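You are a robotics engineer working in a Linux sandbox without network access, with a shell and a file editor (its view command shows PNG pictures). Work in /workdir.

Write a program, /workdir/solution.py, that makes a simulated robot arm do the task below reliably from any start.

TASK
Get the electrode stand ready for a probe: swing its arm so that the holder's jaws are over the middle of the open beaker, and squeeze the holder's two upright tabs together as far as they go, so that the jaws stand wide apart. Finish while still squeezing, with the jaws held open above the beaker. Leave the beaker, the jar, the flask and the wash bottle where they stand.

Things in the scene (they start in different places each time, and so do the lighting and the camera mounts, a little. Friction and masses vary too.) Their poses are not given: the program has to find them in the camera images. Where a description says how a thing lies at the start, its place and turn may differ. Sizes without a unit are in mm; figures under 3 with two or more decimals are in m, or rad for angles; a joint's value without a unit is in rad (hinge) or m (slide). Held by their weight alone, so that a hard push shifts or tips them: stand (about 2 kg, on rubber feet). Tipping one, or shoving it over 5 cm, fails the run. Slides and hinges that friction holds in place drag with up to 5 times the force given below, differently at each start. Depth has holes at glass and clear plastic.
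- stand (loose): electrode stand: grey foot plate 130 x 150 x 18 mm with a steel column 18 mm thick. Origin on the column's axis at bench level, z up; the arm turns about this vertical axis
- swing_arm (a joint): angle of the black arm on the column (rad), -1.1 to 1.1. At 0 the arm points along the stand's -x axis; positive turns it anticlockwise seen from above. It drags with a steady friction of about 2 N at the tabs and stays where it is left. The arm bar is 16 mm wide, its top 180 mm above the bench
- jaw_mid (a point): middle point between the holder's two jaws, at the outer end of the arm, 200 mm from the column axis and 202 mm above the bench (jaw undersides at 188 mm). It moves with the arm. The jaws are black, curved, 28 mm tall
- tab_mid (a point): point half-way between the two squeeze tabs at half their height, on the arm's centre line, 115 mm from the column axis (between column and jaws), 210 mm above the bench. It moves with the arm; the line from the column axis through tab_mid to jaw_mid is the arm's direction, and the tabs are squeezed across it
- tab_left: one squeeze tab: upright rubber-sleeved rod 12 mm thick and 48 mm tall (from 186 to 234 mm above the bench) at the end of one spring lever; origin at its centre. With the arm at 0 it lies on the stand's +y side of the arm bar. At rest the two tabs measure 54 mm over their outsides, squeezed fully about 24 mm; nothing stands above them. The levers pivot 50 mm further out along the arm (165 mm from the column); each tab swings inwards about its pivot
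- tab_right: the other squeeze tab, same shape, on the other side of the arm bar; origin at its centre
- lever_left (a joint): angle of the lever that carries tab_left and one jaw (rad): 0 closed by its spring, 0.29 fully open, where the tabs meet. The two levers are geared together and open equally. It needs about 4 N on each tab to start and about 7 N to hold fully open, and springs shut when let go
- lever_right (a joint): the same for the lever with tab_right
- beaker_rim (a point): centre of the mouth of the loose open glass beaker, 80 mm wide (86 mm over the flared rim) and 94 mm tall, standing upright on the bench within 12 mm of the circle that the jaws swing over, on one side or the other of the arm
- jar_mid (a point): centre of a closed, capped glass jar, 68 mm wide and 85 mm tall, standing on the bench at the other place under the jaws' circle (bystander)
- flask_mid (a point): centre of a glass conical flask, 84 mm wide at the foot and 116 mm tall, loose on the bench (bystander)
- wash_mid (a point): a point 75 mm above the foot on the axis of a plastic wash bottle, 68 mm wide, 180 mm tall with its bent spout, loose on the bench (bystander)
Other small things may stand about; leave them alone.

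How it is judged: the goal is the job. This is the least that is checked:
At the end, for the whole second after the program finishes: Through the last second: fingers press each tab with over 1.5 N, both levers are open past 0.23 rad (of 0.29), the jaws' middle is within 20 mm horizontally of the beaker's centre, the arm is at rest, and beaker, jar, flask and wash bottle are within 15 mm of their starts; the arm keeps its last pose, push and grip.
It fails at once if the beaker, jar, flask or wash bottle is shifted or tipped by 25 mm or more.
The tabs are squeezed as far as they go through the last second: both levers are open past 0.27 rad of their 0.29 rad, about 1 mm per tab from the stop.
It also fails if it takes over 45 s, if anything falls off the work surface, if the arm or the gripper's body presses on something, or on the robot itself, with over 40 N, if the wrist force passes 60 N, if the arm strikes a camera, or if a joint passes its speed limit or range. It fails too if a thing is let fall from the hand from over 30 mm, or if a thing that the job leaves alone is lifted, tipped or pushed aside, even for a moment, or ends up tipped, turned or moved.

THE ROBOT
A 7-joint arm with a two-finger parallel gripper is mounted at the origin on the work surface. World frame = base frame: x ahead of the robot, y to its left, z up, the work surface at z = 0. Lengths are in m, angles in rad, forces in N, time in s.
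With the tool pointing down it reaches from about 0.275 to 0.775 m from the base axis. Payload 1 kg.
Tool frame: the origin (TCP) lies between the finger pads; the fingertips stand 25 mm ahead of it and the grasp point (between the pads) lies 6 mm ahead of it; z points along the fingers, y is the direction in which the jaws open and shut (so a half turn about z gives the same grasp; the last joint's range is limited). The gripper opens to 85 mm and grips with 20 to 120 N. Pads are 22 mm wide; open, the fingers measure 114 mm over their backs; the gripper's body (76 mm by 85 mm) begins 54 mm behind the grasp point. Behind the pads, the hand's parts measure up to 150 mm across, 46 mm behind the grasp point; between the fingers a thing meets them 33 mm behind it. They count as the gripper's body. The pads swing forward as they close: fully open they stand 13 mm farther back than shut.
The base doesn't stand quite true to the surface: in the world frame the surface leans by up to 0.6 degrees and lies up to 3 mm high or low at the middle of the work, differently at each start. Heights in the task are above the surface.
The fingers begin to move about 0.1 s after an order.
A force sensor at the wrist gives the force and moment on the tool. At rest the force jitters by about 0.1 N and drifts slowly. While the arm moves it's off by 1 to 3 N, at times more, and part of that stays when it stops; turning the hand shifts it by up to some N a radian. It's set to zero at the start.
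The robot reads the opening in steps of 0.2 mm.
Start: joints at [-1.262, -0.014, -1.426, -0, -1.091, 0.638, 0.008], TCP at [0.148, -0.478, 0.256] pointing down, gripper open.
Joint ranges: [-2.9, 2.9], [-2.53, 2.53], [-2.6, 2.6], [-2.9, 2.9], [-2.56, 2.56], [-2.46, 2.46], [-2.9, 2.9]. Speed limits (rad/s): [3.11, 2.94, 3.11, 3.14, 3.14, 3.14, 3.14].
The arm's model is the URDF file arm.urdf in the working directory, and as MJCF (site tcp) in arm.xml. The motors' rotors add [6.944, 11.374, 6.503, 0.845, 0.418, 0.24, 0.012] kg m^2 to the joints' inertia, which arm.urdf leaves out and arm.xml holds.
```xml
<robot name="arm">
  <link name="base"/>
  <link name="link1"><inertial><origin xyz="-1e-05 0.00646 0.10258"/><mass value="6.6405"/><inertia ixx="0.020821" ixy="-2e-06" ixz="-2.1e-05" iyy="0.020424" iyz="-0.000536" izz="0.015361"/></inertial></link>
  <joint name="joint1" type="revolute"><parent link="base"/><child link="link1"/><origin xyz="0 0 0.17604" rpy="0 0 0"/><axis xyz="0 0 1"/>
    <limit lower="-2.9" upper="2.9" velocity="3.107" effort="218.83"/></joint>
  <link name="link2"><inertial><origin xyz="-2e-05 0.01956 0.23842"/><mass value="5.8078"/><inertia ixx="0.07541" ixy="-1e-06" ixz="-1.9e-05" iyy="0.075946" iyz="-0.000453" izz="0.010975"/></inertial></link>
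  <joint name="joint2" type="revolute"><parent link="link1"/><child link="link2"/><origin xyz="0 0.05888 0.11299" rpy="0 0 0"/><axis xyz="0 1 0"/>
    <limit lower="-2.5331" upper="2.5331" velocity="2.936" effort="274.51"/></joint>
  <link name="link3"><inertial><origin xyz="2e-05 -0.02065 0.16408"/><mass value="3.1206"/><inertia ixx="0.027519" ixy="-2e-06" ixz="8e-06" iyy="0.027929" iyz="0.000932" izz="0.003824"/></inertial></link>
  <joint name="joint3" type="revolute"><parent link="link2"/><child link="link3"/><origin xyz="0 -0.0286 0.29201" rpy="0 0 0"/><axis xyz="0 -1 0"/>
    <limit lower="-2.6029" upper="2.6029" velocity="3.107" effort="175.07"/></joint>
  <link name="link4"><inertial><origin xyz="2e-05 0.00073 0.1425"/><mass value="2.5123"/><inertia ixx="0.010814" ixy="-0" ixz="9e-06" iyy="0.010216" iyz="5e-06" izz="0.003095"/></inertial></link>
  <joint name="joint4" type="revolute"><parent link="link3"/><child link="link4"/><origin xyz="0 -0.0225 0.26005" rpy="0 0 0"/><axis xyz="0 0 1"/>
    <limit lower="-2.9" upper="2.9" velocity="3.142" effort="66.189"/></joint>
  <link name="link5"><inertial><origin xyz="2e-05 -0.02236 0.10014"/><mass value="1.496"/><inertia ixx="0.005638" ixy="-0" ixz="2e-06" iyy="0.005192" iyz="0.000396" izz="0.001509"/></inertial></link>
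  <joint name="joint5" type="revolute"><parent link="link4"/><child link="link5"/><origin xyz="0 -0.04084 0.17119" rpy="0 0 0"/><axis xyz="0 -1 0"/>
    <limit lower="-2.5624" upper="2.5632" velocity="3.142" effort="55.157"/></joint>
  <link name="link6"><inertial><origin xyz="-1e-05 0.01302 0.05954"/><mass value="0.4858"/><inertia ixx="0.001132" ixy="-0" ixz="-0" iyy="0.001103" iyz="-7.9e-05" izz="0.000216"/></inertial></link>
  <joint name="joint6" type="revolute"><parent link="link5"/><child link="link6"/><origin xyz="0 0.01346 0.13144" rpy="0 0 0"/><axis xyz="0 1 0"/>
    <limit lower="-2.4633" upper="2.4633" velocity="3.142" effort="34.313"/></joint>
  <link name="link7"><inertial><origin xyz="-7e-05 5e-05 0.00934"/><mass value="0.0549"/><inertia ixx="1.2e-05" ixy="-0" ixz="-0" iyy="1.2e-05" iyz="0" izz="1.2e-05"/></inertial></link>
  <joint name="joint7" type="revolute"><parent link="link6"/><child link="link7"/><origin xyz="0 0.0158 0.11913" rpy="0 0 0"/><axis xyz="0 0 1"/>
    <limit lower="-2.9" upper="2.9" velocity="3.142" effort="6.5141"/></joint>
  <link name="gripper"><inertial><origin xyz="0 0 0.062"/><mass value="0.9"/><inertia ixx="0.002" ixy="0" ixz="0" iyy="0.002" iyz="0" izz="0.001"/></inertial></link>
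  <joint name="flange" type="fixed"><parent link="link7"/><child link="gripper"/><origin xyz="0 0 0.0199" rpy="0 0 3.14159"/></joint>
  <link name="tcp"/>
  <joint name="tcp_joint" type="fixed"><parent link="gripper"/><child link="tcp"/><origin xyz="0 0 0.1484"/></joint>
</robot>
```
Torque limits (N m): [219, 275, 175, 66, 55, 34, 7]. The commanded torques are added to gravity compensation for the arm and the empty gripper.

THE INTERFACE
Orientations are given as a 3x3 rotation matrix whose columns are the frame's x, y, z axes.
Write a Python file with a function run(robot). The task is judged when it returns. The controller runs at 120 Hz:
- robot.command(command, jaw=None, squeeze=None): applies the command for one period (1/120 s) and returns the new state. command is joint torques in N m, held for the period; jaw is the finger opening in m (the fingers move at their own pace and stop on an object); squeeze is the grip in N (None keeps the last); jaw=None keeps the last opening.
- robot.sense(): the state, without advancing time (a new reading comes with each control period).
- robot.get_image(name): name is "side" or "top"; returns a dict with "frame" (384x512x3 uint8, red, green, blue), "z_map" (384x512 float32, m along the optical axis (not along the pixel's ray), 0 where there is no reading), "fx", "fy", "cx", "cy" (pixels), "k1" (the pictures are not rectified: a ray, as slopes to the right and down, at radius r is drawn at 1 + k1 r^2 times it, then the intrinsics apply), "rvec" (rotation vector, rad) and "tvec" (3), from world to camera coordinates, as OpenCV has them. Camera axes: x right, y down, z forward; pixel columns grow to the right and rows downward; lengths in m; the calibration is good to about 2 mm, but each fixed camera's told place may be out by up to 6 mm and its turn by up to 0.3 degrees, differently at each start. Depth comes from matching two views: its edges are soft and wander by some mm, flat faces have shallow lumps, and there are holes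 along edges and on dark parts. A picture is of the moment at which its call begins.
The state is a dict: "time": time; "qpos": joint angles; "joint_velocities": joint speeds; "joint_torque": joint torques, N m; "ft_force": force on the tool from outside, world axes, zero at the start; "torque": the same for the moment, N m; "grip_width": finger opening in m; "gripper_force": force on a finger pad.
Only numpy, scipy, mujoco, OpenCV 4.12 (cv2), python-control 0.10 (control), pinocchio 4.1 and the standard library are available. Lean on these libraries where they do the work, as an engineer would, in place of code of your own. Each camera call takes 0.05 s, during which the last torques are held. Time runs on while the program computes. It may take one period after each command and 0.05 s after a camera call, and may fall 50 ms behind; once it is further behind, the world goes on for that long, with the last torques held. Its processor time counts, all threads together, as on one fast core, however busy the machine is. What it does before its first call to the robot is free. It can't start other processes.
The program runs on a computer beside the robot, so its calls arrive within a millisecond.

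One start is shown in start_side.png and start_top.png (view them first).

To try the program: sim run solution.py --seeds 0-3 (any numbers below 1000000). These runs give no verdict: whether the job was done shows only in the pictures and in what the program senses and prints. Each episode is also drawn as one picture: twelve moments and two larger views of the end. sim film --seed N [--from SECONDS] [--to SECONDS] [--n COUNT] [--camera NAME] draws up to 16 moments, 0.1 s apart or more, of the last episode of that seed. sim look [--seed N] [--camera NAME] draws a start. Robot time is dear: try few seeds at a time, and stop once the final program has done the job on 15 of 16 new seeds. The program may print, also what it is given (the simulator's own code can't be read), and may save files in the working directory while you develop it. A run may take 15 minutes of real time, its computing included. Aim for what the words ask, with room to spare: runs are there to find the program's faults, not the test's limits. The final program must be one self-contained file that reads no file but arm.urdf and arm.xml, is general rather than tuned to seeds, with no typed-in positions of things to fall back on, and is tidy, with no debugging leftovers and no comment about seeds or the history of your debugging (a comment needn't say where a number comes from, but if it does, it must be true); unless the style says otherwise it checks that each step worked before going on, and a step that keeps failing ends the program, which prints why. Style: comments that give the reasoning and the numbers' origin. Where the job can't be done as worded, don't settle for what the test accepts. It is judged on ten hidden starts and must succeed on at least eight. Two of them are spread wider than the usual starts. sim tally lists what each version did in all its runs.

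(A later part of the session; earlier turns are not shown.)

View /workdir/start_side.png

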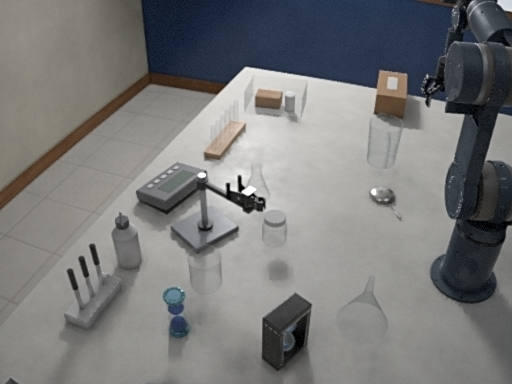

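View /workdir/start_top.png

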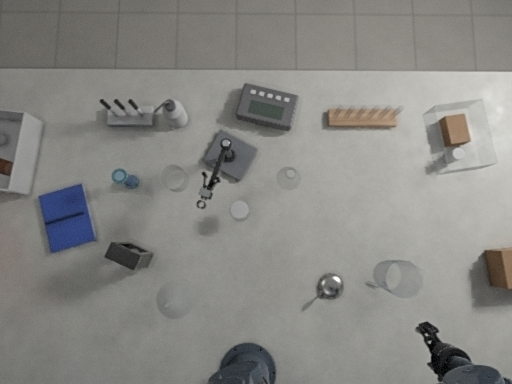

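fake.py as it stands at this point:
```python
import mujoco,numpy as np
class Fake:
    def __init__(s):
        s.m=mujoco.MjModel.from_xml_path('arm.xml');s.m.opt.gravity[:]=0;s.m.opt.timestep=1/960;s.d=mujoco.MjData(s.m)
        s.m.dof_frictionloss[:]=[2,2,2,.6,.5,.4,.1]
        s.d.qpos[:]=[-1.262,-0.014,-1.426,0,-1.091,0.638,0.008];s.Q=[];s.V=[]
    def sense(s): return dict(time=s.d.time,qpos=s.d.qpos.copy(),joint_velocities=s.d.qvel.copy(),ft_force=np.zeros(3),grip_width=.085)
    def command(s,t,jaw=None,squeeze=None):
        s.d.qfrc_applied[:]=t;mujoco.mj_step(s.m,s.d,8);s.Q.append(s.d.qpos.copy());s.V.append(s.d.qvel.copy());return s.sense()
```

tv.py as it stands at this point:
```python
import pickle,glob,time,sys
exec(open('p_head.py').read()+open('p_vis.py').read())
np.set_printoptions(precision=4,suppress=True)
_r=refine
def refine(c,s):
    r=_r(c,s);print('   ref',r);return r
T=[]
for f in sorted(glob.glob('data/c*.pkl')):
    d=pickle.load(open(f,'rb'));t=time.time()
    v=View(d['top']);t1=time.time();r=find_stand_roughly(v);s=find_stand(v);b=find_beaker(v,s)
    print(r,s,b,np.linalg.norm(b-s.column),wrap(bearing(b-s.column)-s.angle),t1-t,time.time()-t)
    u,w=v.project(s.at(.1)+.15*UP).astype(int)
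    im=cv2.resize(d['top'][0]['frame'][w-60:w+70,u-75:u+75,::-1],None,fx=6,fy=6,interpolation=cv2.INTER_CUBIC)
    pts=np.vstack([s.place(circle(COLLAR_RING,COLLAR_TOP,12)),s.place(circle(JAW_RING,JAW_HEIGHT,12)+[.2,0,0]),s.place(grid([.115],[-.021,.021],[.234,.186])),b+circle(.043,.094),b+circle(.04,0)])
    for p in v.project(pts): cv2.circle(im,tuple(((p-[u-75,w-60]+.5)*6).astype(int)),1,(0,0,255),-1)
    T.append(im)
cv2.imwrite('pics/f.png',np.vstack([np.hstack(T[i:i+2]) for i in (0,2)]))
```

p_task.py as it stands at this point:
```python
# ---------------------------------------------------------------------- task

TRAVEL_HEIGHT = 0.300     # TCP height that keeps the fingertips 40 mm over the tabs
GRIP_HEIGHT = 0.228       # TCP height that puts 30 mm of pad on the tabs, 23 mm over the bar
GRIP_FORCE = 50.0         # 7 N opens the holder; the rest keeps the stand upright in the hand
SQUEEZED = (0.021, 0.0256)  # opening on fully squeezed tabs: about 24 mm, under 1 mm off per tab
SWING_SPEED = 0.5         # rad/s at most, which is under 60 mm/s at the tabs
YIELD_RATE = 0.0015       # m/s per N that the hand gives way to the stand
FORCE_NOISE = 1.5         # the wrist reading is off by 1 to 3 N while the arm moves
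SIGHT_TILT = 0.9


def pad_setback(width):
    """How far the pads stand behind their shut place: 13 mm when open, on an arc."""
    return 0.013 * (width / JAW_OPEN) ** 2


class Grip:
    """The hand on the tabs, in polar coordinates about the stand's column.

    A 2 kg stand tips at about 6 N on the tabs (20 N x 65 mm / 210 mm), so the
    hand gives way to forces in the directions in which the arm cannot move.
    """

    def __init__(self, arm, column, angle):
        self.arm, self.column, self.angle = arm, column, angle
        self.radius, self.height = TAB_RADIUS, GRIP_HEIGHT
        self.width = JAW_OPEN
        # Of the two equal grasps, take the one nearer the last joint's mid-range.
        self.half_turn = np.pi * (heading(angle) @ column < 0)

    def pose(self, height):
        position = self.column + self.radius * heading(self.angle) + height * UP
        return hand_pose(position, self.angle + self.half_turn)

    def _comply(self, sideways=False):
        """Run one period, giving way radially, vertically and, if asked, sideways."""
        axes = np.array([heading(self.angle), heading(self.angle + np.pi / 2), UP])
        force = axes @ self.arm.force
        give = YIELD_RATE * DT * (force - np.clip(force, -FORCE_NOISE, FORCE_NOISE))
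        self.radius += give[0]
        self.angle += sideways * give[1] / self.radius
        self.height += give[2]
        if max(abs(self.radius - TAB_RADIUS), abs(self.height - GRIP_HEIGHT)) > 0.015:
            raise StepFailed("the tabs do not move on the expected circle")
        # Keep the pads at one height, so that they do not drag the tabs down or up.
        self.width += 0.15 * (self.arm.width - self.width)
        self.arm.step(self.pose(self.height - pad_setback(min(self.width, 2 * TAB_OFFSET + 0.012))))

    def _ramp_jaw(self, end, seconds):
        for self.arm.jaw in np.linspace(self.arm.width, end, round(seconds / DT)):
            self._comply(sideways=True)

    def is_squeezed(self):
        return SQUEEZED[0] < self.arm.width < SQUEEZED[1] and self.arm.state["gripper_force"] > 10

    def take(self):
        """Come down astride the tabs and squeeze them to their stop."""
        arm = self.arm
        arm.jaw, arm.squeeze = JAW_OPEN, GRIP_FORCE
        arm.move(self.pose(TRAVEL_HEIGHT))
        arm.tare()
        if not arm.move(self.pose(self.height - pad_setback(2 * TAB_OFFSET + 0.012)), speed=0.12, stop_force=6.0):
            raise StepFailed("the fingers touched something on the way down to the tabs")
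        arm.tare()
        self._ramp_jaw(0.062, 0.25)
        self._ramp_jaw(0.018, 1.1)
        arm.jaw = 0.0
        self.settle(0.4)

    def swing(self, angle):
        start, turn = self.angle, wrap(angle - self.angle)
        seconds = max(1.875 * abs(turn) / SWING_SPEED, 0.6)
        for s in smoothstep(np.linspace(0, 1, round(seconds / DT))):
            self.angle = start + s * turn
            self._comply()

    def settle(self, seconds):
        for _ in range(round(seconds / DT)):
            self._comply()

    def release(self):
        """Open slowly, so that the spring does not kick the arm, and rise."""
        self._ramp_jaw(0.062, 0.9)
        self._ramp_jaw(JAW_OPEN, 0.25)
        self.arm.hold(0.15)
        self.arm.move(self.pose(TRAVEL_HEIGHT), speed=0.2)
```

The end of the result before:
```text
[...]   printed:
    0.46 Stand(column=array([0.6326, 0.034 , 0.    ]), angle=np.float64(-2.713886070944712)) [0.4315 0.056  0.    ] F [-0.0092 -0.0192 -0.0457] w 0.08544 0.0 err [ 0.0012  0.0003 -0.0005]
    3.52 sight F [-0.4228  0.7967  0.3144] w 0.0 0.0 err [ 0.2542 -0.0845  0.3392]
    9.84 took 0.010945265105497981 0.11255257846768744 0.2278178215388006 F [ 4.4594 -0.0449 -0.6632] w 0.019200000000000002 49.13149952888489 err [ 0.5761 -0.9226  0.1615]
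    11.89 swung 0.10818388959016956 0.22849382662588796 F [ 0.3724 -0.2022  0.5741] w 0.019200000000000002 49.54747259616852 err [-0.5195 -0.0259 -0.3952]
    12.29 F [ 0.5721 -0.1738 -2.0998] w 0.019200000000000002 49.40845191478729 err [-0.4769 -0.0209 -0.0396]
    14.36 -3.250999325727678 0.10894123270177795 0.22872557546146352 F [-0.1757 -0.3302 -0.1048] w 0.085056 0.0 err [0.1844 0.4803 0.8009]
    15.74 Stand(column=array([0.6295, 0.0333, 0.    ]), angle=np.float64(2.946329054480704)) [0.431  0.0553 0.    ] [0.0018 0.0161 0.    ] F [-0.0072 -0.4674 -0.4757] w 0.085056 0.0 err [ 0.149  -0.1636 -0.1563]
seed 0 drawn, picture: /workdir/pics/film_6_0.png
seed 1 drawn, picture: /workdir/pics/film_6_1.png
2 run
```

```bash
cd /workdir; cat > pl.py <<'E'
import pickle,glob,sys
exec(open('p_head.py').read()+open('p_vis.py').read()+open('p_arm.py').read())
np.set_printoptions(precision=2,suppress=True,linewidth=200)
m=pin.buildModelFromUrdf('arm.urdf');D=m.createData()
def fk(q): pin.framesForwardKinematics(m,D,np.array(q));return D.oMf[m.getFrameId('tcp')].copy()
rows=[]
for f in sorted(glob.glob('data/e*.pkl'))[-2:]:
    log,ims=pickle.load(open(f,'rb'));print(f)
    for s in log[::12]:
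        if 7.3<s['time']<13.5:
            T=fk(s['qpos']);print('%.2f'%s['time'],T.translation*1e3,T.rotation.T@s['ft_force'],T.rotation.T@s['torque'],'%.1f %.1f'%(s['grip_width']*1e3,s['gripper_force']))
    row=[]
    for k in (3,6,9):
        n,s,im=ims[k];v=View([im]);T=fk(s['qpos']);u,w=v.project(T.translation).astype(int)
        z=8 if k<9 else 4;h=320//z
        a=cv2.resize(im['frame'][w-h:w+h,u-h:u+h,::-1],None,fx=z,fy=z,interpolation=cv2.INTER_CUBIC)
        for p in v.project(grid([-.011,.011],[-s['grip_width']/2,s['grip_width']/2],[.025])@T.rotation.T+T.translation): cv2.circle(a,tuple(((p-[u-h,w-h]+.5)*z).astype(int)),2,(0,0,255),-1)
        row.append(a)
    rows.append(np.hstack(row))
cv2.imwrite('pics/f.png',np.vstack(rows))
E
python pl.py
```

View /workdir/pics/f.png

View /workdir/pics/film_6_1.png

```text
data/e1799216994411980614.pkl
7.35 [526.52 -13.6  248.82] [-0.56 -0.87 -0.42] [ 0.01  0.   -0.02] 85.1 0.0
7.45 [527.18 -13.61 238.49] [ 0.84 -0.87 -0.76] [ 0.01  0.01 -0.02] 85.1 0.0
7.55 [527.56 -13.62 230.35] [ 0.   -0.55  0.21] [-0.    0.   -0.01] 85.1 0.0
7.65 [527.77 -13.63 225.25] [ 0.26 -0.46  0.06] [ 0.01  0.01 -0.02] 85.1 0.0
7.75 [527.92 -13.63 223.08] [ 0.39 -0.54 -0.35] [ 0.01  0.01 -0.02] 85.1 0.0
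7.85 [527.97 -13.63 222.74] [ 0.63 -0.95 -0.23] [-0.    0.   -0.02] 85.1 0.0
7.95 [527.99 -13.63 222.71] [ 0.68 -0.76 -0.25] [ 0.    0.01 -0.02] 85.1 0.0
8.05 [528.   -13.63 222.67] [ 0.67 -0.89 -0.23] [ 0.01  0.01 -0.02] 85.1 0.0
8.15 [528.03 -13.63 222.67] [ 0.66 -0.79 -0.34] [-0.    0.   -0.02] 85.1 0.0
8.25 [528.05 -13.63 222.67] [ 0.61 -0.79 -0.1 ] [-0.    0.01 -0.01] 81.2 0.0
8.35 [528.6  -14.32 222.77] [-0.44  3.54 -3.53] [-0.82 -0.14  0.02] 71.8 1.9
8.45 [528.89 -14.82 222.58] [ 1.01 -1.61 -0.38] [ 0.04  0.05 -0.03] 63.6 0.2
8.55 [528.87 -14.82 222.43] [ 0.55 -1.03 -0.23] [-0.    0.01 -0.02] 68.2 0.0
8.65 [528.91 -14.86 222.44] [ 0.38  1.96 -2.71] [-0.58 -0.02 -0.  ] 63.2 1.5
8.75 [529.27 -15.   222.96] [-1.77  3.54 -3.56] [-0.82 -0.43  0.06] 58.2 2.1
8.85 [529.67 -15.53 223.45] [-0.74  1.88 -4.67] [-0.5  -0.21  0.02] 53.2 3.5
8.95 [530.41 -15.58 224.45] [ 2.23 -2.87 -1.05] [ 0.34  0.31 -0.03] 48.2 4.6
9.05 [531.02 -15.29 225.27] [ 3.43 -1.63  0.37] [ 0.15  0.41 -0.12] 43.2 5.4
9.15 [531.56 -15.08 226.04] [ 2.99 -1.77  2.7 ] [ 0.15  0.37 -0.17] 38.2 6.1
9.25 [531.75 -14.96 226.52] [ 3.83 -1.25  2.92] [ 0.04  0.5  -0.17] 33.2 6.7
9.35 [531.82 -14.88 226.91] [ 4.23 -0.61  3.27] [-0.07  0.64 -0.16] 28.2 7.3
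9.45 [531.75 -14.83 227.16] [4.78 0.21 3.09] [-0.23  0.71 -0.17] 23.2 9.4
9.55 [531.47 -14.82 227.39] [4.97 0.19 2.01] [-0.31  0.73 -0.29] 19.2 49.8
9.65 [531.28 -14.83 227.34] [4.83 0.66 1.48] [-0.42  0.76 -0.27] 19.2 49.1
9.75 [531.29 -14.83 227.32] [4.79 0.65 0.82] [-0.46  0.78 -0.29] 19.2 49.1
9.85 [531.33 -14.67 227.32] [ 4.42  1.38 -0.02] [-0.59  0.74 -0.27] 19.2 49.1
9.95 [531.37 -14.23 227.33] [ 4.09  1.83 -0.81] [-0.63  0.69 -0.21] 19.2 49.1
10.05 [531.22 -13.49 227.33] [ 3.86  2.45 -2.01] [-0.7   0.57 -0.14] 19.2 49.0
10.15 [530.9  -12.33 227.32] [ 2.86  2.82 -3.13] [-0.76  0.46 -0.12] 19.2 48.9
10.25 [530.31 -10.48 227.25] [ 2.62  2.23 -4.81] [-0.71  0.41 -0.18] 19.2 49.0
10.35 [529.35  -7.85 227.48] [4.   2.44 1.54] [-0.67  0.67 -0.22] 19.2 48.8
10.45 [527.77  -4.48 227.49] [3.75 1.73 0.67] [-0.63  0.67 -0.25] 19.2 48.9
10.55 [526.16  -0.41 227.49] [3.65 2.15 1.94] [-0.61  0.72 -0.28] 19.2 49.0
10.65 [524.75   4.26 227.48] [4.33 1.56 1.46] [-0.59  0.79 -0.3 ] 19.2 49.1
10.75 [523.5    9.39 227.49] [3.83 0.75 1.49] [-0.55  0.73 -0.32] 19.2 49.2
10.85 [522.91  14.79 227.47] [ 3.06 -0.16 -0.54] [-0.51  0.68 -0.35] 19.2 49.2
10.95 [522.59  20.25 227.44] [ 3.67 -0.06 -1.73] [-0.46  0.6  -0.38] 19.2 49.3
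11.05 [522.53  25.59 227.43] [ 2.43  0.39 -1.74] [-0.45  0.58 -0.4 ] 19.2 49.4
11.15 [522.65  30.58 227.43] [ 4.11  0.25 -0.26] [-0.43  0.67 -0.41] 19.2 49.4
11.25 [522.85  34.94 227.42] [ 5.18 -0.21  0.13] [-0.43  0.82 -0.44] 19.2 49.4
11.35 [522.93  38.58 227.26] [ 3.86 -0.96 -3.46] [-0.36  0.65 -0.45] 19.2 49.6
11.45 [523.66  41.53 227.32] [ 2.66 -0.17 -3.39] [-0.36  0.42 -0.46] 19.2 49.7
11.55 [524.16  43.65 227.38] [ 0.68 -0.51 -3.26] [-0.31  0.11 -0.48] 19.2 49.6
11.65 [524.44  44.96 227.4 ] [ 0.06 -0.52 -2.23] [-0.3  -0.02 -0.48] 19.2 49.6
11.75 [524.6   45.6  227.42] [-0.41 -0.93 -1.71] [-0.28 -0.12 -0.49] 19.2 49.6
11.85 [524.6   45.77 227.43] [ 0.39 -0.82 -1.07] [-0.28  0.06 -0.49] 19.2 49.6
11.95 [524.58  45.77 227.45] [ 0.99 -0.85 -0.22] [-0.24  0.17 -0.49] 19.2 49.5
12.05 [524.58  45.77 227.47] [ 1.18 -0.86  0.51] [-0.24  0.2  -0.49] 19.2 49.5
12.15 [524.6   45.77 227.53] [ 1.1  -0.92  2.41] [-0.24  0.18 -0.48] 19.2 49.4
12.25 [524.62  45.77 227.53] [ 0.76 -0.97  1.89] [-0.23  0.12 -0.47] 19.2 49.4
12.40 [524.64  45.77 227.54] [ 0.52 -0.78  2.23] [-0.23  0.09 -0.47] 19.2 49.4
12.50 [524.65  45.78 227.49] [ 0.53 -1.03  5.28] [-0.19  0.13 -0.4 ] 21.1 28.3
12.60 [524.91  45.91 227.33] [-0.43  0.07  3.47] [-0.19 -0.04 -0.11] 25.9 6.6
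12.70 [524.6   45.89 226.84] [-0.94 -0.72 -0.52] [ 0.01 -0.1  -0.06] 30.7 5.9
12.80 [524.24  45.96 226.2 ] [-2.1  -0.42 -4.43] [-0.02 -0.34  0.06] 35.5 5.0
12.90 [523.88  45.99 225.59] [-1.93 -1.2  -4.27] [ 0.09 -0.4   0.05] 40.3 4.4
13.00 [523.48  46.03 224.88] [-2.71 -1.33 -4.22] [ 0.22 -0.49  0.03] 45.1 3.8
13.10 [522.99  46.07 224.07] [-3.34 -2.74 -3.56] [ 0.37 -0.55 -0.01] 49.9 3.2
13.20 [522.57  46.15 223.12] [-0.4  -0.52 -0.25] [-0.01 -0.03 -0.01] 54.7 0.0
13.30 [523.68  46.26 222.85] [ 0.44 -1.13 -0.21] [ 0.    0.01 -0.02] 59.5 0.0
13.40 [524.27  46.31 222.88] [ 0.23 -0.61 -0.15] [ 0.    0.01 -0.01] 61.4 0.0
data/e1799216996257130233.pkl
7.33 [577.29  34.83 226.57] [-0.89  0.33  0.33] [-0.02 -0.05 -0.02] 85.1 0.0
7.42 [577.35  34.84 223.68] [-1.47  0.12  0.25] [-0.01 -0.05 -0.  ] 85.1 0.0
7.53 [577.42  34.84 222.98] [-1.07  0.34  0.05] [-0.01 -0.03 -0.01] 85.1 0.0
7.62 [577.46  34.84 222.8 ] [-1.14  0.28  0.19] [-0.01 -0.04 -0.01] 85.1 0.0
7.72 [577.5   34.85 222.67] [-1.15  0.26  0.08] [-0.01 -0.04 -0.01] 85.1 0.0
7.83 [577.55  34.85 222.59] [-1.01  0.25  0.09] [-0.01 -0.04 -0.01] 85.1 0.0
7.92 [577.59  34.85 222.5 ] [-0.97  0.2   0.09] [-0.01 -0.03 -0.01] 82.8 0.0
8.03 [577.62  34.85 222.47] [-1.01  0.36  0.14] [-0.01 -0.03 -0.01] 73.3 0.0
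8.12 [577.66  34.85 222.41] [-1.06  0.25  0.14] [-0.   -0.04 -0.  ] 63.7 0.0
8.22 [577.7   34.86 222.39] [-1.02  0.32 -0.01] [-0.01 -0.04 -0.01] 68.7 0.0
8.32 [577.73  34.86 222.36] [-1.09  0.48 -0.04] [-0.01 -0.03 -0.01] 63.9 0.0
8.43 [577.75  34.86 222.33] [-1.09  0.36  0.06] [-0.01 -0.03 -0.  ] 58.9 0.0
8.53 [577.99  34.81 222.7 ] [-3.97  4.23 -3.05] [-0.77 -0.54  0.05] 54.0 2.0
8.62 [578.71  34.9  223.72] [-1.91  2.51 -0.79] [-0.31 -0.17  0.03] 49.0 4.1
8.72 [579.29  34.97 224.52] [ 0.8   0.56 -0.42] [-0.04  0.25  0.  ] 44.0 5.1
8.82 [579.87  35.05 225.34] [ 1.76 -0.69  3.67] [ 0.16  0.46 -0.01] 39.0 5.7
8.93 [580.31  35.19 225.88] [ 2.   -0.42  2.57] [ 0.11  0.53 -0.05] 34.0 6.2
9.03 [580.59  35.21 226.31] [ 2.92 -0.62  2.81] [ 0.15  0.69 -0.06] 29.0 6.8
9.12 [580.76  35.23 226.61] [ 3.04 -1.13  2.74] [ 0.24  0.7  -0.07] 24.0 7.2
9.22 [580.89  35.25 226.91] [ 2.41 -1.53  1.3 ] [ 0.36  0.59 -0.1 ] 19.8 44.9
9.32 [580.86  35.25 226.94] [ 3.02 -1.47  2.11] [ 0.29  0.71 -0.1 ] 19.4 48.8
9.43 [580.61  35.22 226.85] [ 3.27 -0.97  1.93] [ 0.15  0.81 -0.11] 19.4 48.8
9.53 [580.44  35.21 226.77] [ 3.47 -0.6   1.98] [ 0.07  0.89 -0.11] 19.4 48.8
9.62 [580.34  35.2  226.72] [ 3.71 -0.49  1.59] [ 0.08  0.93 -0.06] 19.4 48.8
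9.72 [580.34  35.2  226.67] [ 3.29 -0.63  0.85] [ 0.11  0.94 -0.04] 19.4 48.9
9.82 [580.4   35.11 226.65] [ 3.77 -2.69  0.09] [0.55 1.   0.03] 19.4 48.9
9.93 [580.71  33.92 226.59] [ 3.62 -3.55 -0.6 ] [0.59 1.01 0.01] 19.4 48.9
10.03 [581.56  31.81 226.64] [ 3.17 -4.42 -1.33] [ 0.61  0.88 -0.  ] 19.4 49.1
10.12 [582.73  29.09 226.69] [ 2.39 -4.13 -1.45] [ 0.61  0.71 -0.02] 19.4 49.0
10.22 [584.04  25.77 226.68] [ 0.47 -4.8  -2.12] [ 0.59  0.55 -0.02] 19.4 49.0
10.32 [585.7   21.87 226.68] [ 0.8  -4.02 -1.68] [ 0.65  0.45 -0.05] 19.4 49.0
10.43 [587.75  17.57 226.68] [ 0.06 -4.57 -1.68] [ 0.68  0.34 -0.08] 19.4 49.0
10.53 [590.18  13.01 226.69] [-1.06 -4.42 -1.56] [ 0.69  0.21 -0.09] 19.4 48.9
10.62 [592.95   8.35 226.68] [-1.44 -4.04 -1.03] [ 0.72  0.08 -0.11] 19.4 48.9
10.72 [596.02   3.75 226.69] [-2.12 -4.4  -0.82] [ 0.75 -0.03 -0.13] 19.4 48.9
10.82 [599.28  -0.65 226.68] [-3.66 -4.53 -0.32] [ 0.76 -0.15 -0.14] 19.4 48.9
10.93 [602.65  -4.76 226.7 ] [-3.69 -4.53  0.44] [ 0.81 -0.23 -0.16] 19.4 48.9
11.03 [605.94  -8.41 226.72] [-3.81 -4.85  0.29] [ 0.82 -0.26 -0.17] 19.4 48.8
11.12 [609.04 -11.57 226.72] [-4.16 -5.38  1.25] [ 0.78 -0.26 -0.14] 19.4 48.8
11.22 [612.2  -14.32 226.72] [-3.59 -4.47  1.98] [ 0.69 -0.31 -0.07] 19.4 48.8
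11.32 [614.62 -16.41 226.72] [-4.21 -4.38  2.38] [ 0.67 -0.29 -0.03] 19.4 48.8
11.43 [616.32 -17.93 226.69] [-3.61 -3.77  2.79] [ 0.71 -0.23 -0.05] 19.4 48.8
11.53 [617.46 -18.93 226.66] [-3.18 -4.26  1.8 ] [ 0.71 -0.2  -0.04] 19.4 48.9
11.62 [618.1  -19.49 226.66] [-2.86 -4.26  1.21] [ 0.71 -0.15 -0.04] 19.4 48.9
11.72 [618.36 -19.73 226.65] [-2.48 -4.04  1.38] [ 0.7  -0.11 -0.04] 19.4 48.9
11.82 [618.38 -19.74 226.66] [-2.44 -4.03  1.54] [ 0.68 -0.11 -0.03] 19.4 48.9
11.93 [618.38 -19.74 226.66] [-2.45 -3.98  1.65] [ 0.65 -0.09 -0.04] 19.4 48.8
12.03 [618.37 -19.74 226.65] [-2.35 -3.88  1.83] [ 0.64 -0.07 -0.04] 19.4 48.8
12.12 [618.37 -19.74 226.65] [-2.31 -3.82  1.75] [ 0.64 -0.07 -0.04] 19.4 48.8
12.28 [618.37 -19.74 226.66] [-2.33 -3.8   1.81] [ 0.63 -0.08 -0.04] 19.4 48.8
12.38 [618.37 -19.74 226.66] [-2.26 -3.92  1.88] [ 0.65 -0.07 -0.03] 19.4 48.8
12.47 [618.29 -19.74 226.47] [-1.41 -2.19  5.15] [ 0.31  0.04 -0.03] 23.6 6.8
12.57 [618.11 -19.78 225.98] [-3.94 -0.93 -1.25] [ 0.11 -0.49 -0.02] 28.4 6.0
12.68 [617.86 -19.88 225.37] [-7.18  1.14 -6.36] [-0.25 -1.04 -0.02] 33.2 5.2
12.78 [617.48 -20.24 225.01] [-5.21  2.33 -2.02] [-0.49 -0.68 -0.01] 38.0 4.7
12.88 [617.09 -20.67 224.43] [-4.87  3.15 -1.06] [-0.66 -0.59  0.01] 42.8 4.2
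12.97 [616.68 -21.17 223.76] [-5.39  3.61 -0.53] [-0.64 -0.67  0.03] 47.6 3.5
13.07 [616.33 -21.73 222.93] [-5.69  2.29 -0.06] [-0.41 -0.78  0.01] 52.4 2.8
13.18 [616.62 -21.87 222.14] [-1.44 -0.13  0.36] [-0.   -0.04 -0.01] 57.0 0.0
13.28 [617.2  -21.89 222.23] [-1.67 -0.12  0.26] [ 0.   -0.06 -0.02] 61.2 0.0
13.38 [617.41 -21.9  222.27] [-1.7  -0.16 -0.12] [ 0.01 -0.06 -0.02] 67.2 0.0
13.47 [617.5  -21.9  222.29] [-1.87 -0.35 -0.21] [ 0.01 -0.06 -0.01] 78.9 0.0
```

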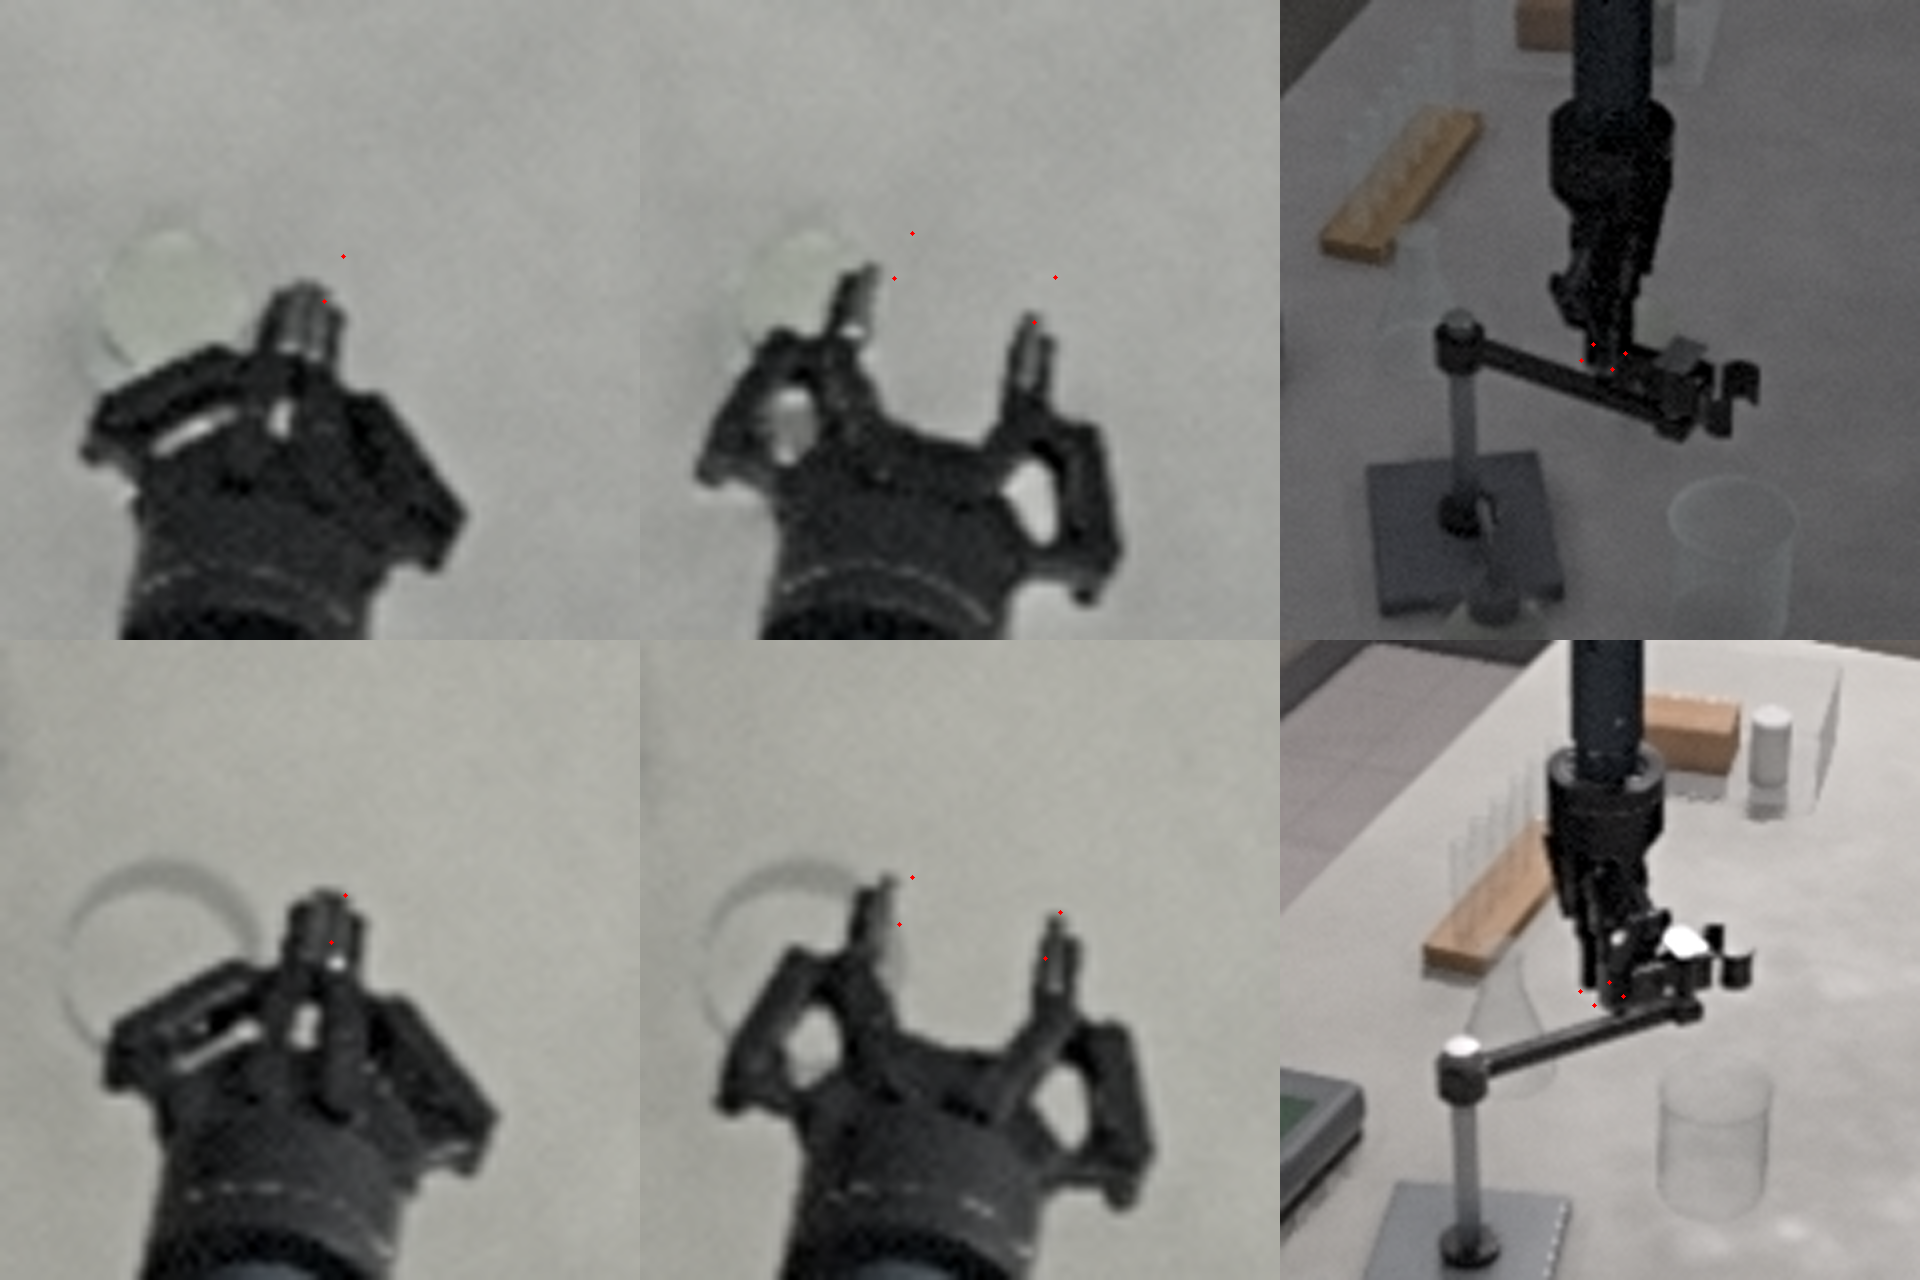

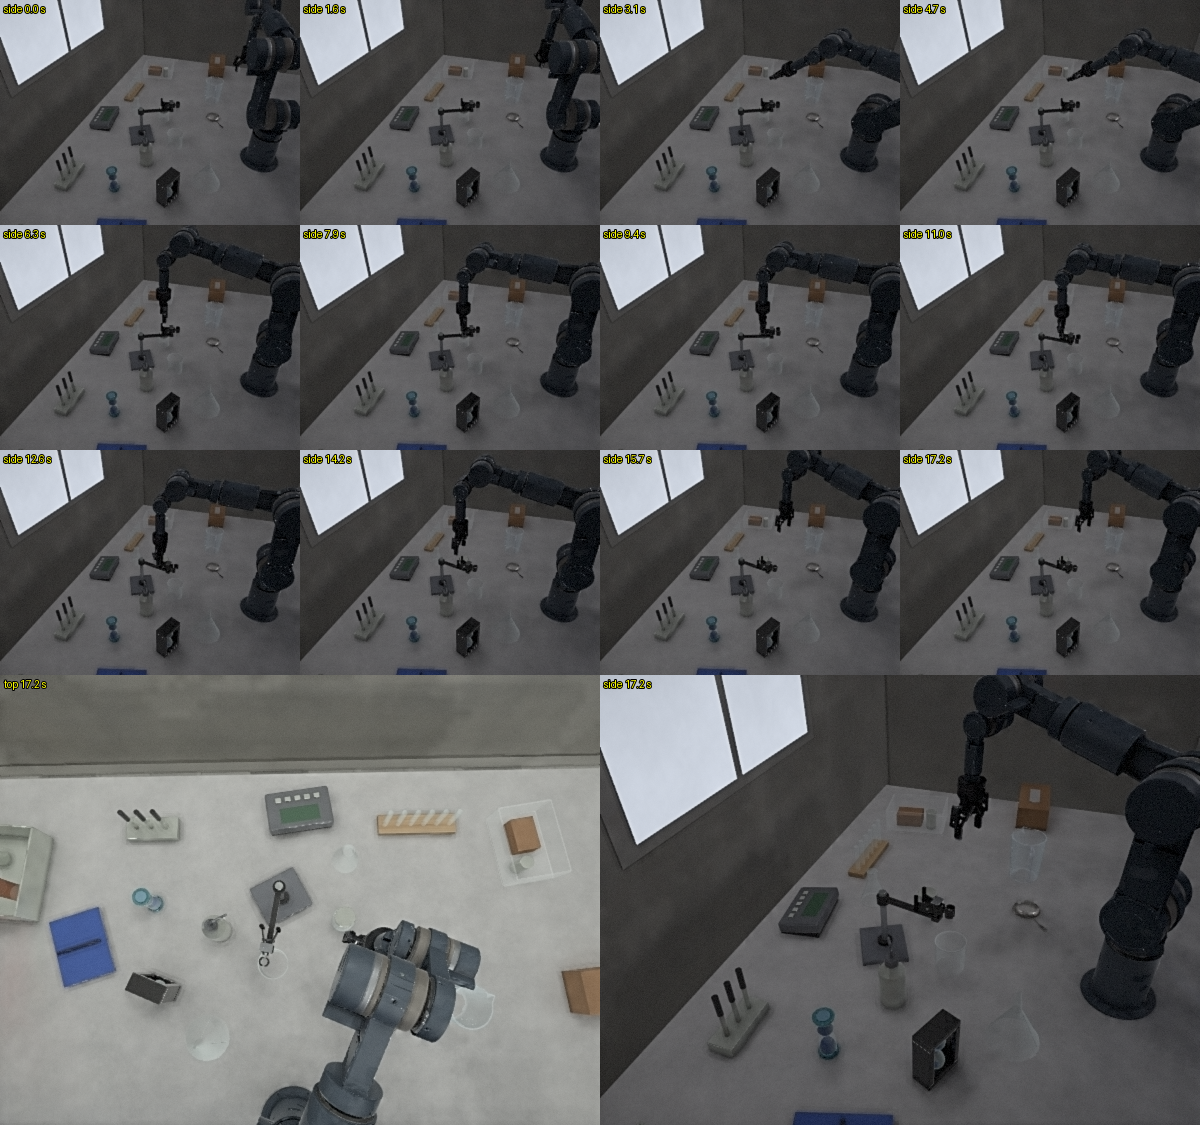

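```bash
cd /workdir; cat >> p_vis.py <<'E'
def find_camera_shift(view, background, tool):
    """What to add to a seen place to get the robot's own coordinates, or None.

    The shut black fingertips, at the known pose tool, are matched to where the
    picture has gone dark. Shadows dim the bench far less than the fingers do.
    """
    covered = np.clip((0.85 - view.grey / (background.grey + 1)) / 0.45, 0, 1)
    # Points 4 mm within and without the fingertips' two sides and upper end edge;
    # shut, they look 23 mm wide.
    along, across = np.linspace(0.004, 0.016, 4), np.linspace(-0.004, 0.004, 8)

    def outline(margin):
        points = np.vstack([grid([0], [-0.0115 - margin, 0.0115 + margin], along),
                            grid([PAD_WIDTH / 2], across, [FINGERTIP + margin])])
        return points @ tool.rotation.T + tool.translation

    within, without = outline(-0.004), outline(0.004)

    def cost(shift):
        return (view.sample(covered, without - shift) - view.sample(covered, within - shift)).mean()

    span = np.linspace(-0.021, 0.021, 15)
    start = min(grid(span, span, [0]), key=cost)
    step, misfit = refine(lambda x: cost(start + [x[0], x[1], 0]), [0.001, 0.001])
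    return start + [step[0], step[1], 0] if misfit < -0.6 else None


E
cat > p_task.py <<'E'
# ---------------------------------------------------------------------- task

TRAVEL_HEIGHT = 0.300   # of the TCP: the fingertips pass 41 mm over the tabs, the highest things
GRIP_HEIGHT = 0.228     # of the TCP: 31 mm of pad on the tabs, fingertips 23 mm over the bar
GRIP_FORCE = 50.0       # 7 N opens the holder; the rest steadies the stand while the arm drags
TABS_APART, TABS_MET = 0.054, 0.024
# Fingers and rubber give: on tabs at their stop the opening reads 19.3 mm at
# GRIP_FORCE (measured). Tabs that stopped 1 mm short each would read over 21 mm.
SQUEEZED = (0.016, 0.021)
TAB_ROLL = 0.003        # closing tabs carry the pads this far towards the column (measured)
SWING_SPEED = 0.5       # rad/s at most, which is under 60 mm/s at the tabs
YIELD_RATE = 0.0015     # m/s per N with which the hand gives way to the stand
FORCE_BIAS = 1.5        # ignored, since the wrist reading is off by 1 to 3 N in motion
TOUCH_FORCE = 6.0       # twice the top of that range
SIGHT_TILT = 0.9        # brings the fingertips out from under the wrist, seen from above
MAX_TRIM = 0.015        # the longest swing of the jaws that needs no look afterwards
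ROUNDS = 3              # of gripping and swinging; no more fit into the 45 s


class Grip:
    """The hand on the tabs, in polar coordinates about the stand's column.

    A 2 kg stand tips at about 6 N on the tabs (20 N x 65 mm / 210 mm), so the
    hand gives way to forces in the directions in which the arm cannot move.
    """

    def __init__(self, arm, column, angle):
        self.arm, self.column, self.angle = arm, column, angle
        self.radius, self.height = TAB_RADIUS, GRIP_HEIGHT
        self.width = TABS_APART
        # Of the two equal grasps, take the one nearer the last joint's mid-range.
        self.half_turn = np.pi * (heading(angle) @ column < 0)

    def _pose(self, height):
        """The hand's pose, allowing for how pads and tabs shift as they close."""
        closed = (TABS_APART - self.width) / (TABS_APART - TABS_MET)
        setback = 0.013 * (self.width / JAW_OPEN) ** 2   # the pads' arc, 13 mm at full opening
        position = (self.column + (self.radius - closed * TAB_ROLL) * heading(self.angle)
                    + (height - setback) * UP)
        return hand_pose(position, self.angle + self.half_turn)

    def _comply(self, sideways):
        """Run one period, giving way radially, vertically and, if asked, sideways."""
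        axes = np.array([heading(self.angle), heading(self.angle + np.pi / 2), UP])
        force = axes @ self.arm.force
        give = YIELD_RATE * DT * (force - np.clip(force, -FORCE_BIAS, FORCE_BIAS))
        self.radius += give[0]
        self.angle += sideways * give[1] / self.radius
        self.height += give[2]
        if max(abs(self.radius - TAB_RADIUS), abs(self.height - GRIP_HEIGHT)) > 0.015:
            raise StepFailed("the tabs do not move on the expected circle")
        # Smoothed, because the opening is read in steps.
        self.width += 0.25 * (np.clip(self.arm.width, TABS_MET, TABS_APART) - self.width)
        self.arm.step(self._pose(self.height))

    def _ramp_jaw(self, start, end, seconds):
        for width in np.linspace(start, end, round(seconds / DT)):
            self.arm.jaw = width
            self._comply(sideways=True)

    def _settle(self, seconds):
        for _ in range(round(seconds / DT)):
            self._comply(sideways=True)

    def is_squeezed(self):
        return (SQUEEZED[0] < self.arm.width < SQUEEZED[1]
                and self.arm.state["gripper_force"] > GRIP_FORCE / 2)

    def take(self):
        """Come down astride the tabs and squeeze them. True if they reach their stop."""
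        arm = self.arm
        arm.jaw, arm.squeeze = JAW_OPEN, GRIP_FORCE
        arm.move(self._pose(TRAVEL_HEIGHT))
        arm.tare()
        if not arm.move(self._pose(self.height), speed=0.12, stop_force=TOUCH_FORCE):
            return False
        arm.tare()
        # Close slowly, so that the hand has time to centre itself on the tabs.
        self._ramp_jaw(JAW_OPEN, 0.062, 0.3)
        self._ramp_jaw(0.062, SQUEEZED[0], 1.2)
        arm.jaw = 0.0
        self._settle(0.3)
        return self.is_squeezed()

    def swing(self, angle):
        """Lead the tabs round to angle, then ease off the push. True if still squeezed."""
        start, turn = self.angle, wrap(angle - self.angle)
        seconds = max(1.875 * abs(turn) / SWING_SPEED, 0.6)
        for s in smoothstep(np.linspace(0, 1, round(seconds / DT))):
            self.angle = start + s * turn
            self._comply(sideways=False)
        self._settle(0.4)
        self.arm.hold(0.2)
        return self.is_squeezed()

    def release(self):
        """Open slowly, so that the spring does not kick the arm, and rise."""
        if self.arm.jaw < JAW_OPEN:
            self._ramp_jaw(self.arm.width, 0.062, 1.0)
            self._ramp_jaw(0.062, JAW_OPEN, 0.3)
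            self.arm.hold(0.1)
            if self.arm.width < TABS_APART + 0.01:
                raise StepFailed("the gripper did not let go of the tabs")
        self.arm.move(self._pose(TRAVEL_HEIGHT), speed=0.25)


def calibrate(arm, background, stand):
    """Show the camera the fingertips near the stand; returns the camera's shift."""
    # Spots in easy reach to the right of the tabs, nearest first, over a light background.
    patch = grid(np.linspace(-0.03, 0.05, 9), np.linspace(-0.03, 0.03, 7), [0])
    light = 0.6 * np.median(background.grey[np.abs(background.height) < 0.01])
    poses = []
    for yaw in bearing(stand.at(TAB_RADIUS)) - np.array([0.25, 0.35, 0.45, 0.55, 0.65]):
        spot = 0.56 * heading(yaw) + TRAVEL_HEIGHT * UP
        if background.sample(background.grey, Stand(spot, yaw).place(patch)).min() > light:
            poses.append(hand_pose(spot, yaw, SIGHT_TILT))

    arm.jaw = 0.0
    arm.move(pin.SE3(arm.target.rotation, arm.target.translation * [1, 1, 0] + TRAVEL_HEIGHT * UP))
    for pose in poses[:3]:
        arm.move(pose)
        shift = find_camera_shift(arm.look(background), background, arm.pose())
        if shift is not None:
            return shift
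    raise StepFailed("the top camera could not make out the fingertips")


def look_again(arm, first_view, stand, beaker):
    """Move the robot out of the top camera's way and find the stand anew."""
    # 0.6 rad to the right is what it takes for the bulky elbow to clear the view.
    yaw = min(bearing(p) for p in (stand.column, stand.at(JAW_RADIUS), beaker)) - 0.6
    arm.move(hand_pose(0.5 * heading(yaw) + TRAVEL_HEIGHT * UP, yaw), speed=0.6)
    seen = find_stand(arm.look(first_view))
    moved = np.linalg.norm(seen.column - stand.column)
    if moved > 0.025:
        raise StepFailed(f"the stand seems to have moved {1000 * moved:.0f} mm")
    return seen


def ready_stand(arm):
    view = arm.look()
    stand = find_stand(view)
    beaker = find_beaker(view, stand)
    shift = calibrate(arm, view, stand)

    for rounds_left in reversed(range(ROUNDS)):
        goal = bearing(beaker - stand.column)
        miss = JAW_RADIUS * abs(wrap(goal - stand.angle))
        print(f"jaws seen {1000 * miss:.1f} mm along their circle from the beaker's middle")
        grip = Grip(arm, stand.column + shift, stand.angle)
        swung = grip.take() and grip.swing(goal)
        if swung and miss < MAX_TRIM:
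            print(f"done: tabs held at their stop (opening {1000 * arm.width:.1f} mm)")
            return
        if not swung:
            print(f"the tabs are not fully squeezed (opening {1000 * arm.width:.1f} mm)")
        if not rounds_left:
            break
        grip.release()
        stand = look_again(arm, view, stand, beaker)
        if swung:
            # The hand let go centred on the tabs, so any sideways gap between
            # that place and where they are now seen is leftover camera error.
            across = heading(stand.angle + np.pi / 2)
            let_go = grip.column + TAB_RADIUS * heading(grip.angle)
            shift = shift + across * (across @ (let_go - stand.at(TAB_RADIUS) - shift))
    raise StepFailed(f"could not confirm open jaws over the beaker in {ROUNDS} rounds")


def run(robot):
    try:
        ready_stand(Arm(robot))
    except StepFailed as failure:
        print(f"stopped: {failure}")
E
sed -i 's/^FORCE_LIMIT = 35.0 .*/FORCE_LIMIT = 25.0                       # the arm drags with 10 N at most; 60 N is fatal/' p_arm.py
cat > ts.py <<'E'
import pickle,glob
exec(open('p_head.py').read()+open('p_vis.py').read()+open('p_arm.py').read()+open('p_task.py').read())
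np.set_printoptions(precision=4,suppress=True)
from fake import Fake
_r=refine
def refine(c,s):
    r=_r(c,s);print('   ref',r);return r
a=Arm(Fake())
for f in sorted(glob.glob('data/e*.pkl'))[:2]:
    log,ims=pickle.load(open(f,'rb'))
    b=View([i[2] for i in ims[:3]]);v=View([i[2] for i in ims[3:6]],b)
    print(find_camera_shift(v,b,a.pose(ims[3][1]['qpos'])))
# kinematic sweep over wide starts
for col,ang,sw in [([.75,.2],np.pi+.6,.9),([.55,.25],np.pi-.6,-.9),([.55,-.25],np.pi+.6,.9),([.75,-.25],np.pi-.5,-1),([.52,0],np.pi,1)]:
    r=Fake();a=Arm(r);s=Stand(np.r_[col,0],ang)
    try:
        a.move(pin.SE3(a.target.rotation,a.target.translation*[1,1,0]+.3*UP));y=bearing(s.at(.115))-.25
        a.move(hand_pose(.56*heading(y)+.3*UP,y,.9));g=Grip(a,s.column,ang);g.is_squeezed=lambda:1;g.take();g.swing(ang+sw);g.release()
        y=min(bearing(p) for p in(s.column,s.at(.2),s.column+.2*heading(ang+sw)))-.6
        a.move(hand_pose(.5*heading(y)+.3*UP,y),.6);g=Grip(a,s.column,ang+sw);g.is_squeezed=lambda:1;g.take();g.swing(ang+sw)
    except StepFailed as e: print(e)
    print(r.d.time,np.abs(r.Q).max(0),np.abs(r.V).max(0))
E
python ts.py
```

```text
   ref (array([ 0.001 , -0.0013]), np.float64(-0.7357481718063354))
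[ 0.01   -0.0103  0.    ]
   ref (array([-0.0007, -0.0003]), np.float64(-0.8795201778411865))
[-0.0007 -0.0033  0.    ]
24.549999999998214 [1.262  0.8014 2.1181 0.1855 1.2202 1.2804 1.3832] [1.3113 1.397  1.5664 0.3674 0.4254 1.3083 0.8824]
23.90833333333213 [1.262  0.986  2.1562 0.2846 1.3699 0.9612 2.1009] [1.8127 1.0251 1.0222 0.6139 0.548  0.9493 2.0897]
24.258333333331812 [1.3484 0.6805 2.1183 0.195  1.1069 0.9597 2.0893] [0.9001 0.9631 1.0599 0.3948 0.3443 1.1249 1.2104]
21.47500000000101 [1.262  0.8361 2.1183 0.1005 1.1223 1.3155 1.3274] [0.9403 1.736  1.959  0.2755 0.6547 1.6158 1.5971]
24.02499999999869 [1.262  0.7168 2.1182 0.1479 1.2439 0.712  1.2029] [1.1825 0.9551 0.8599 0.3297 0.4511 1.0697 0.7666]
```

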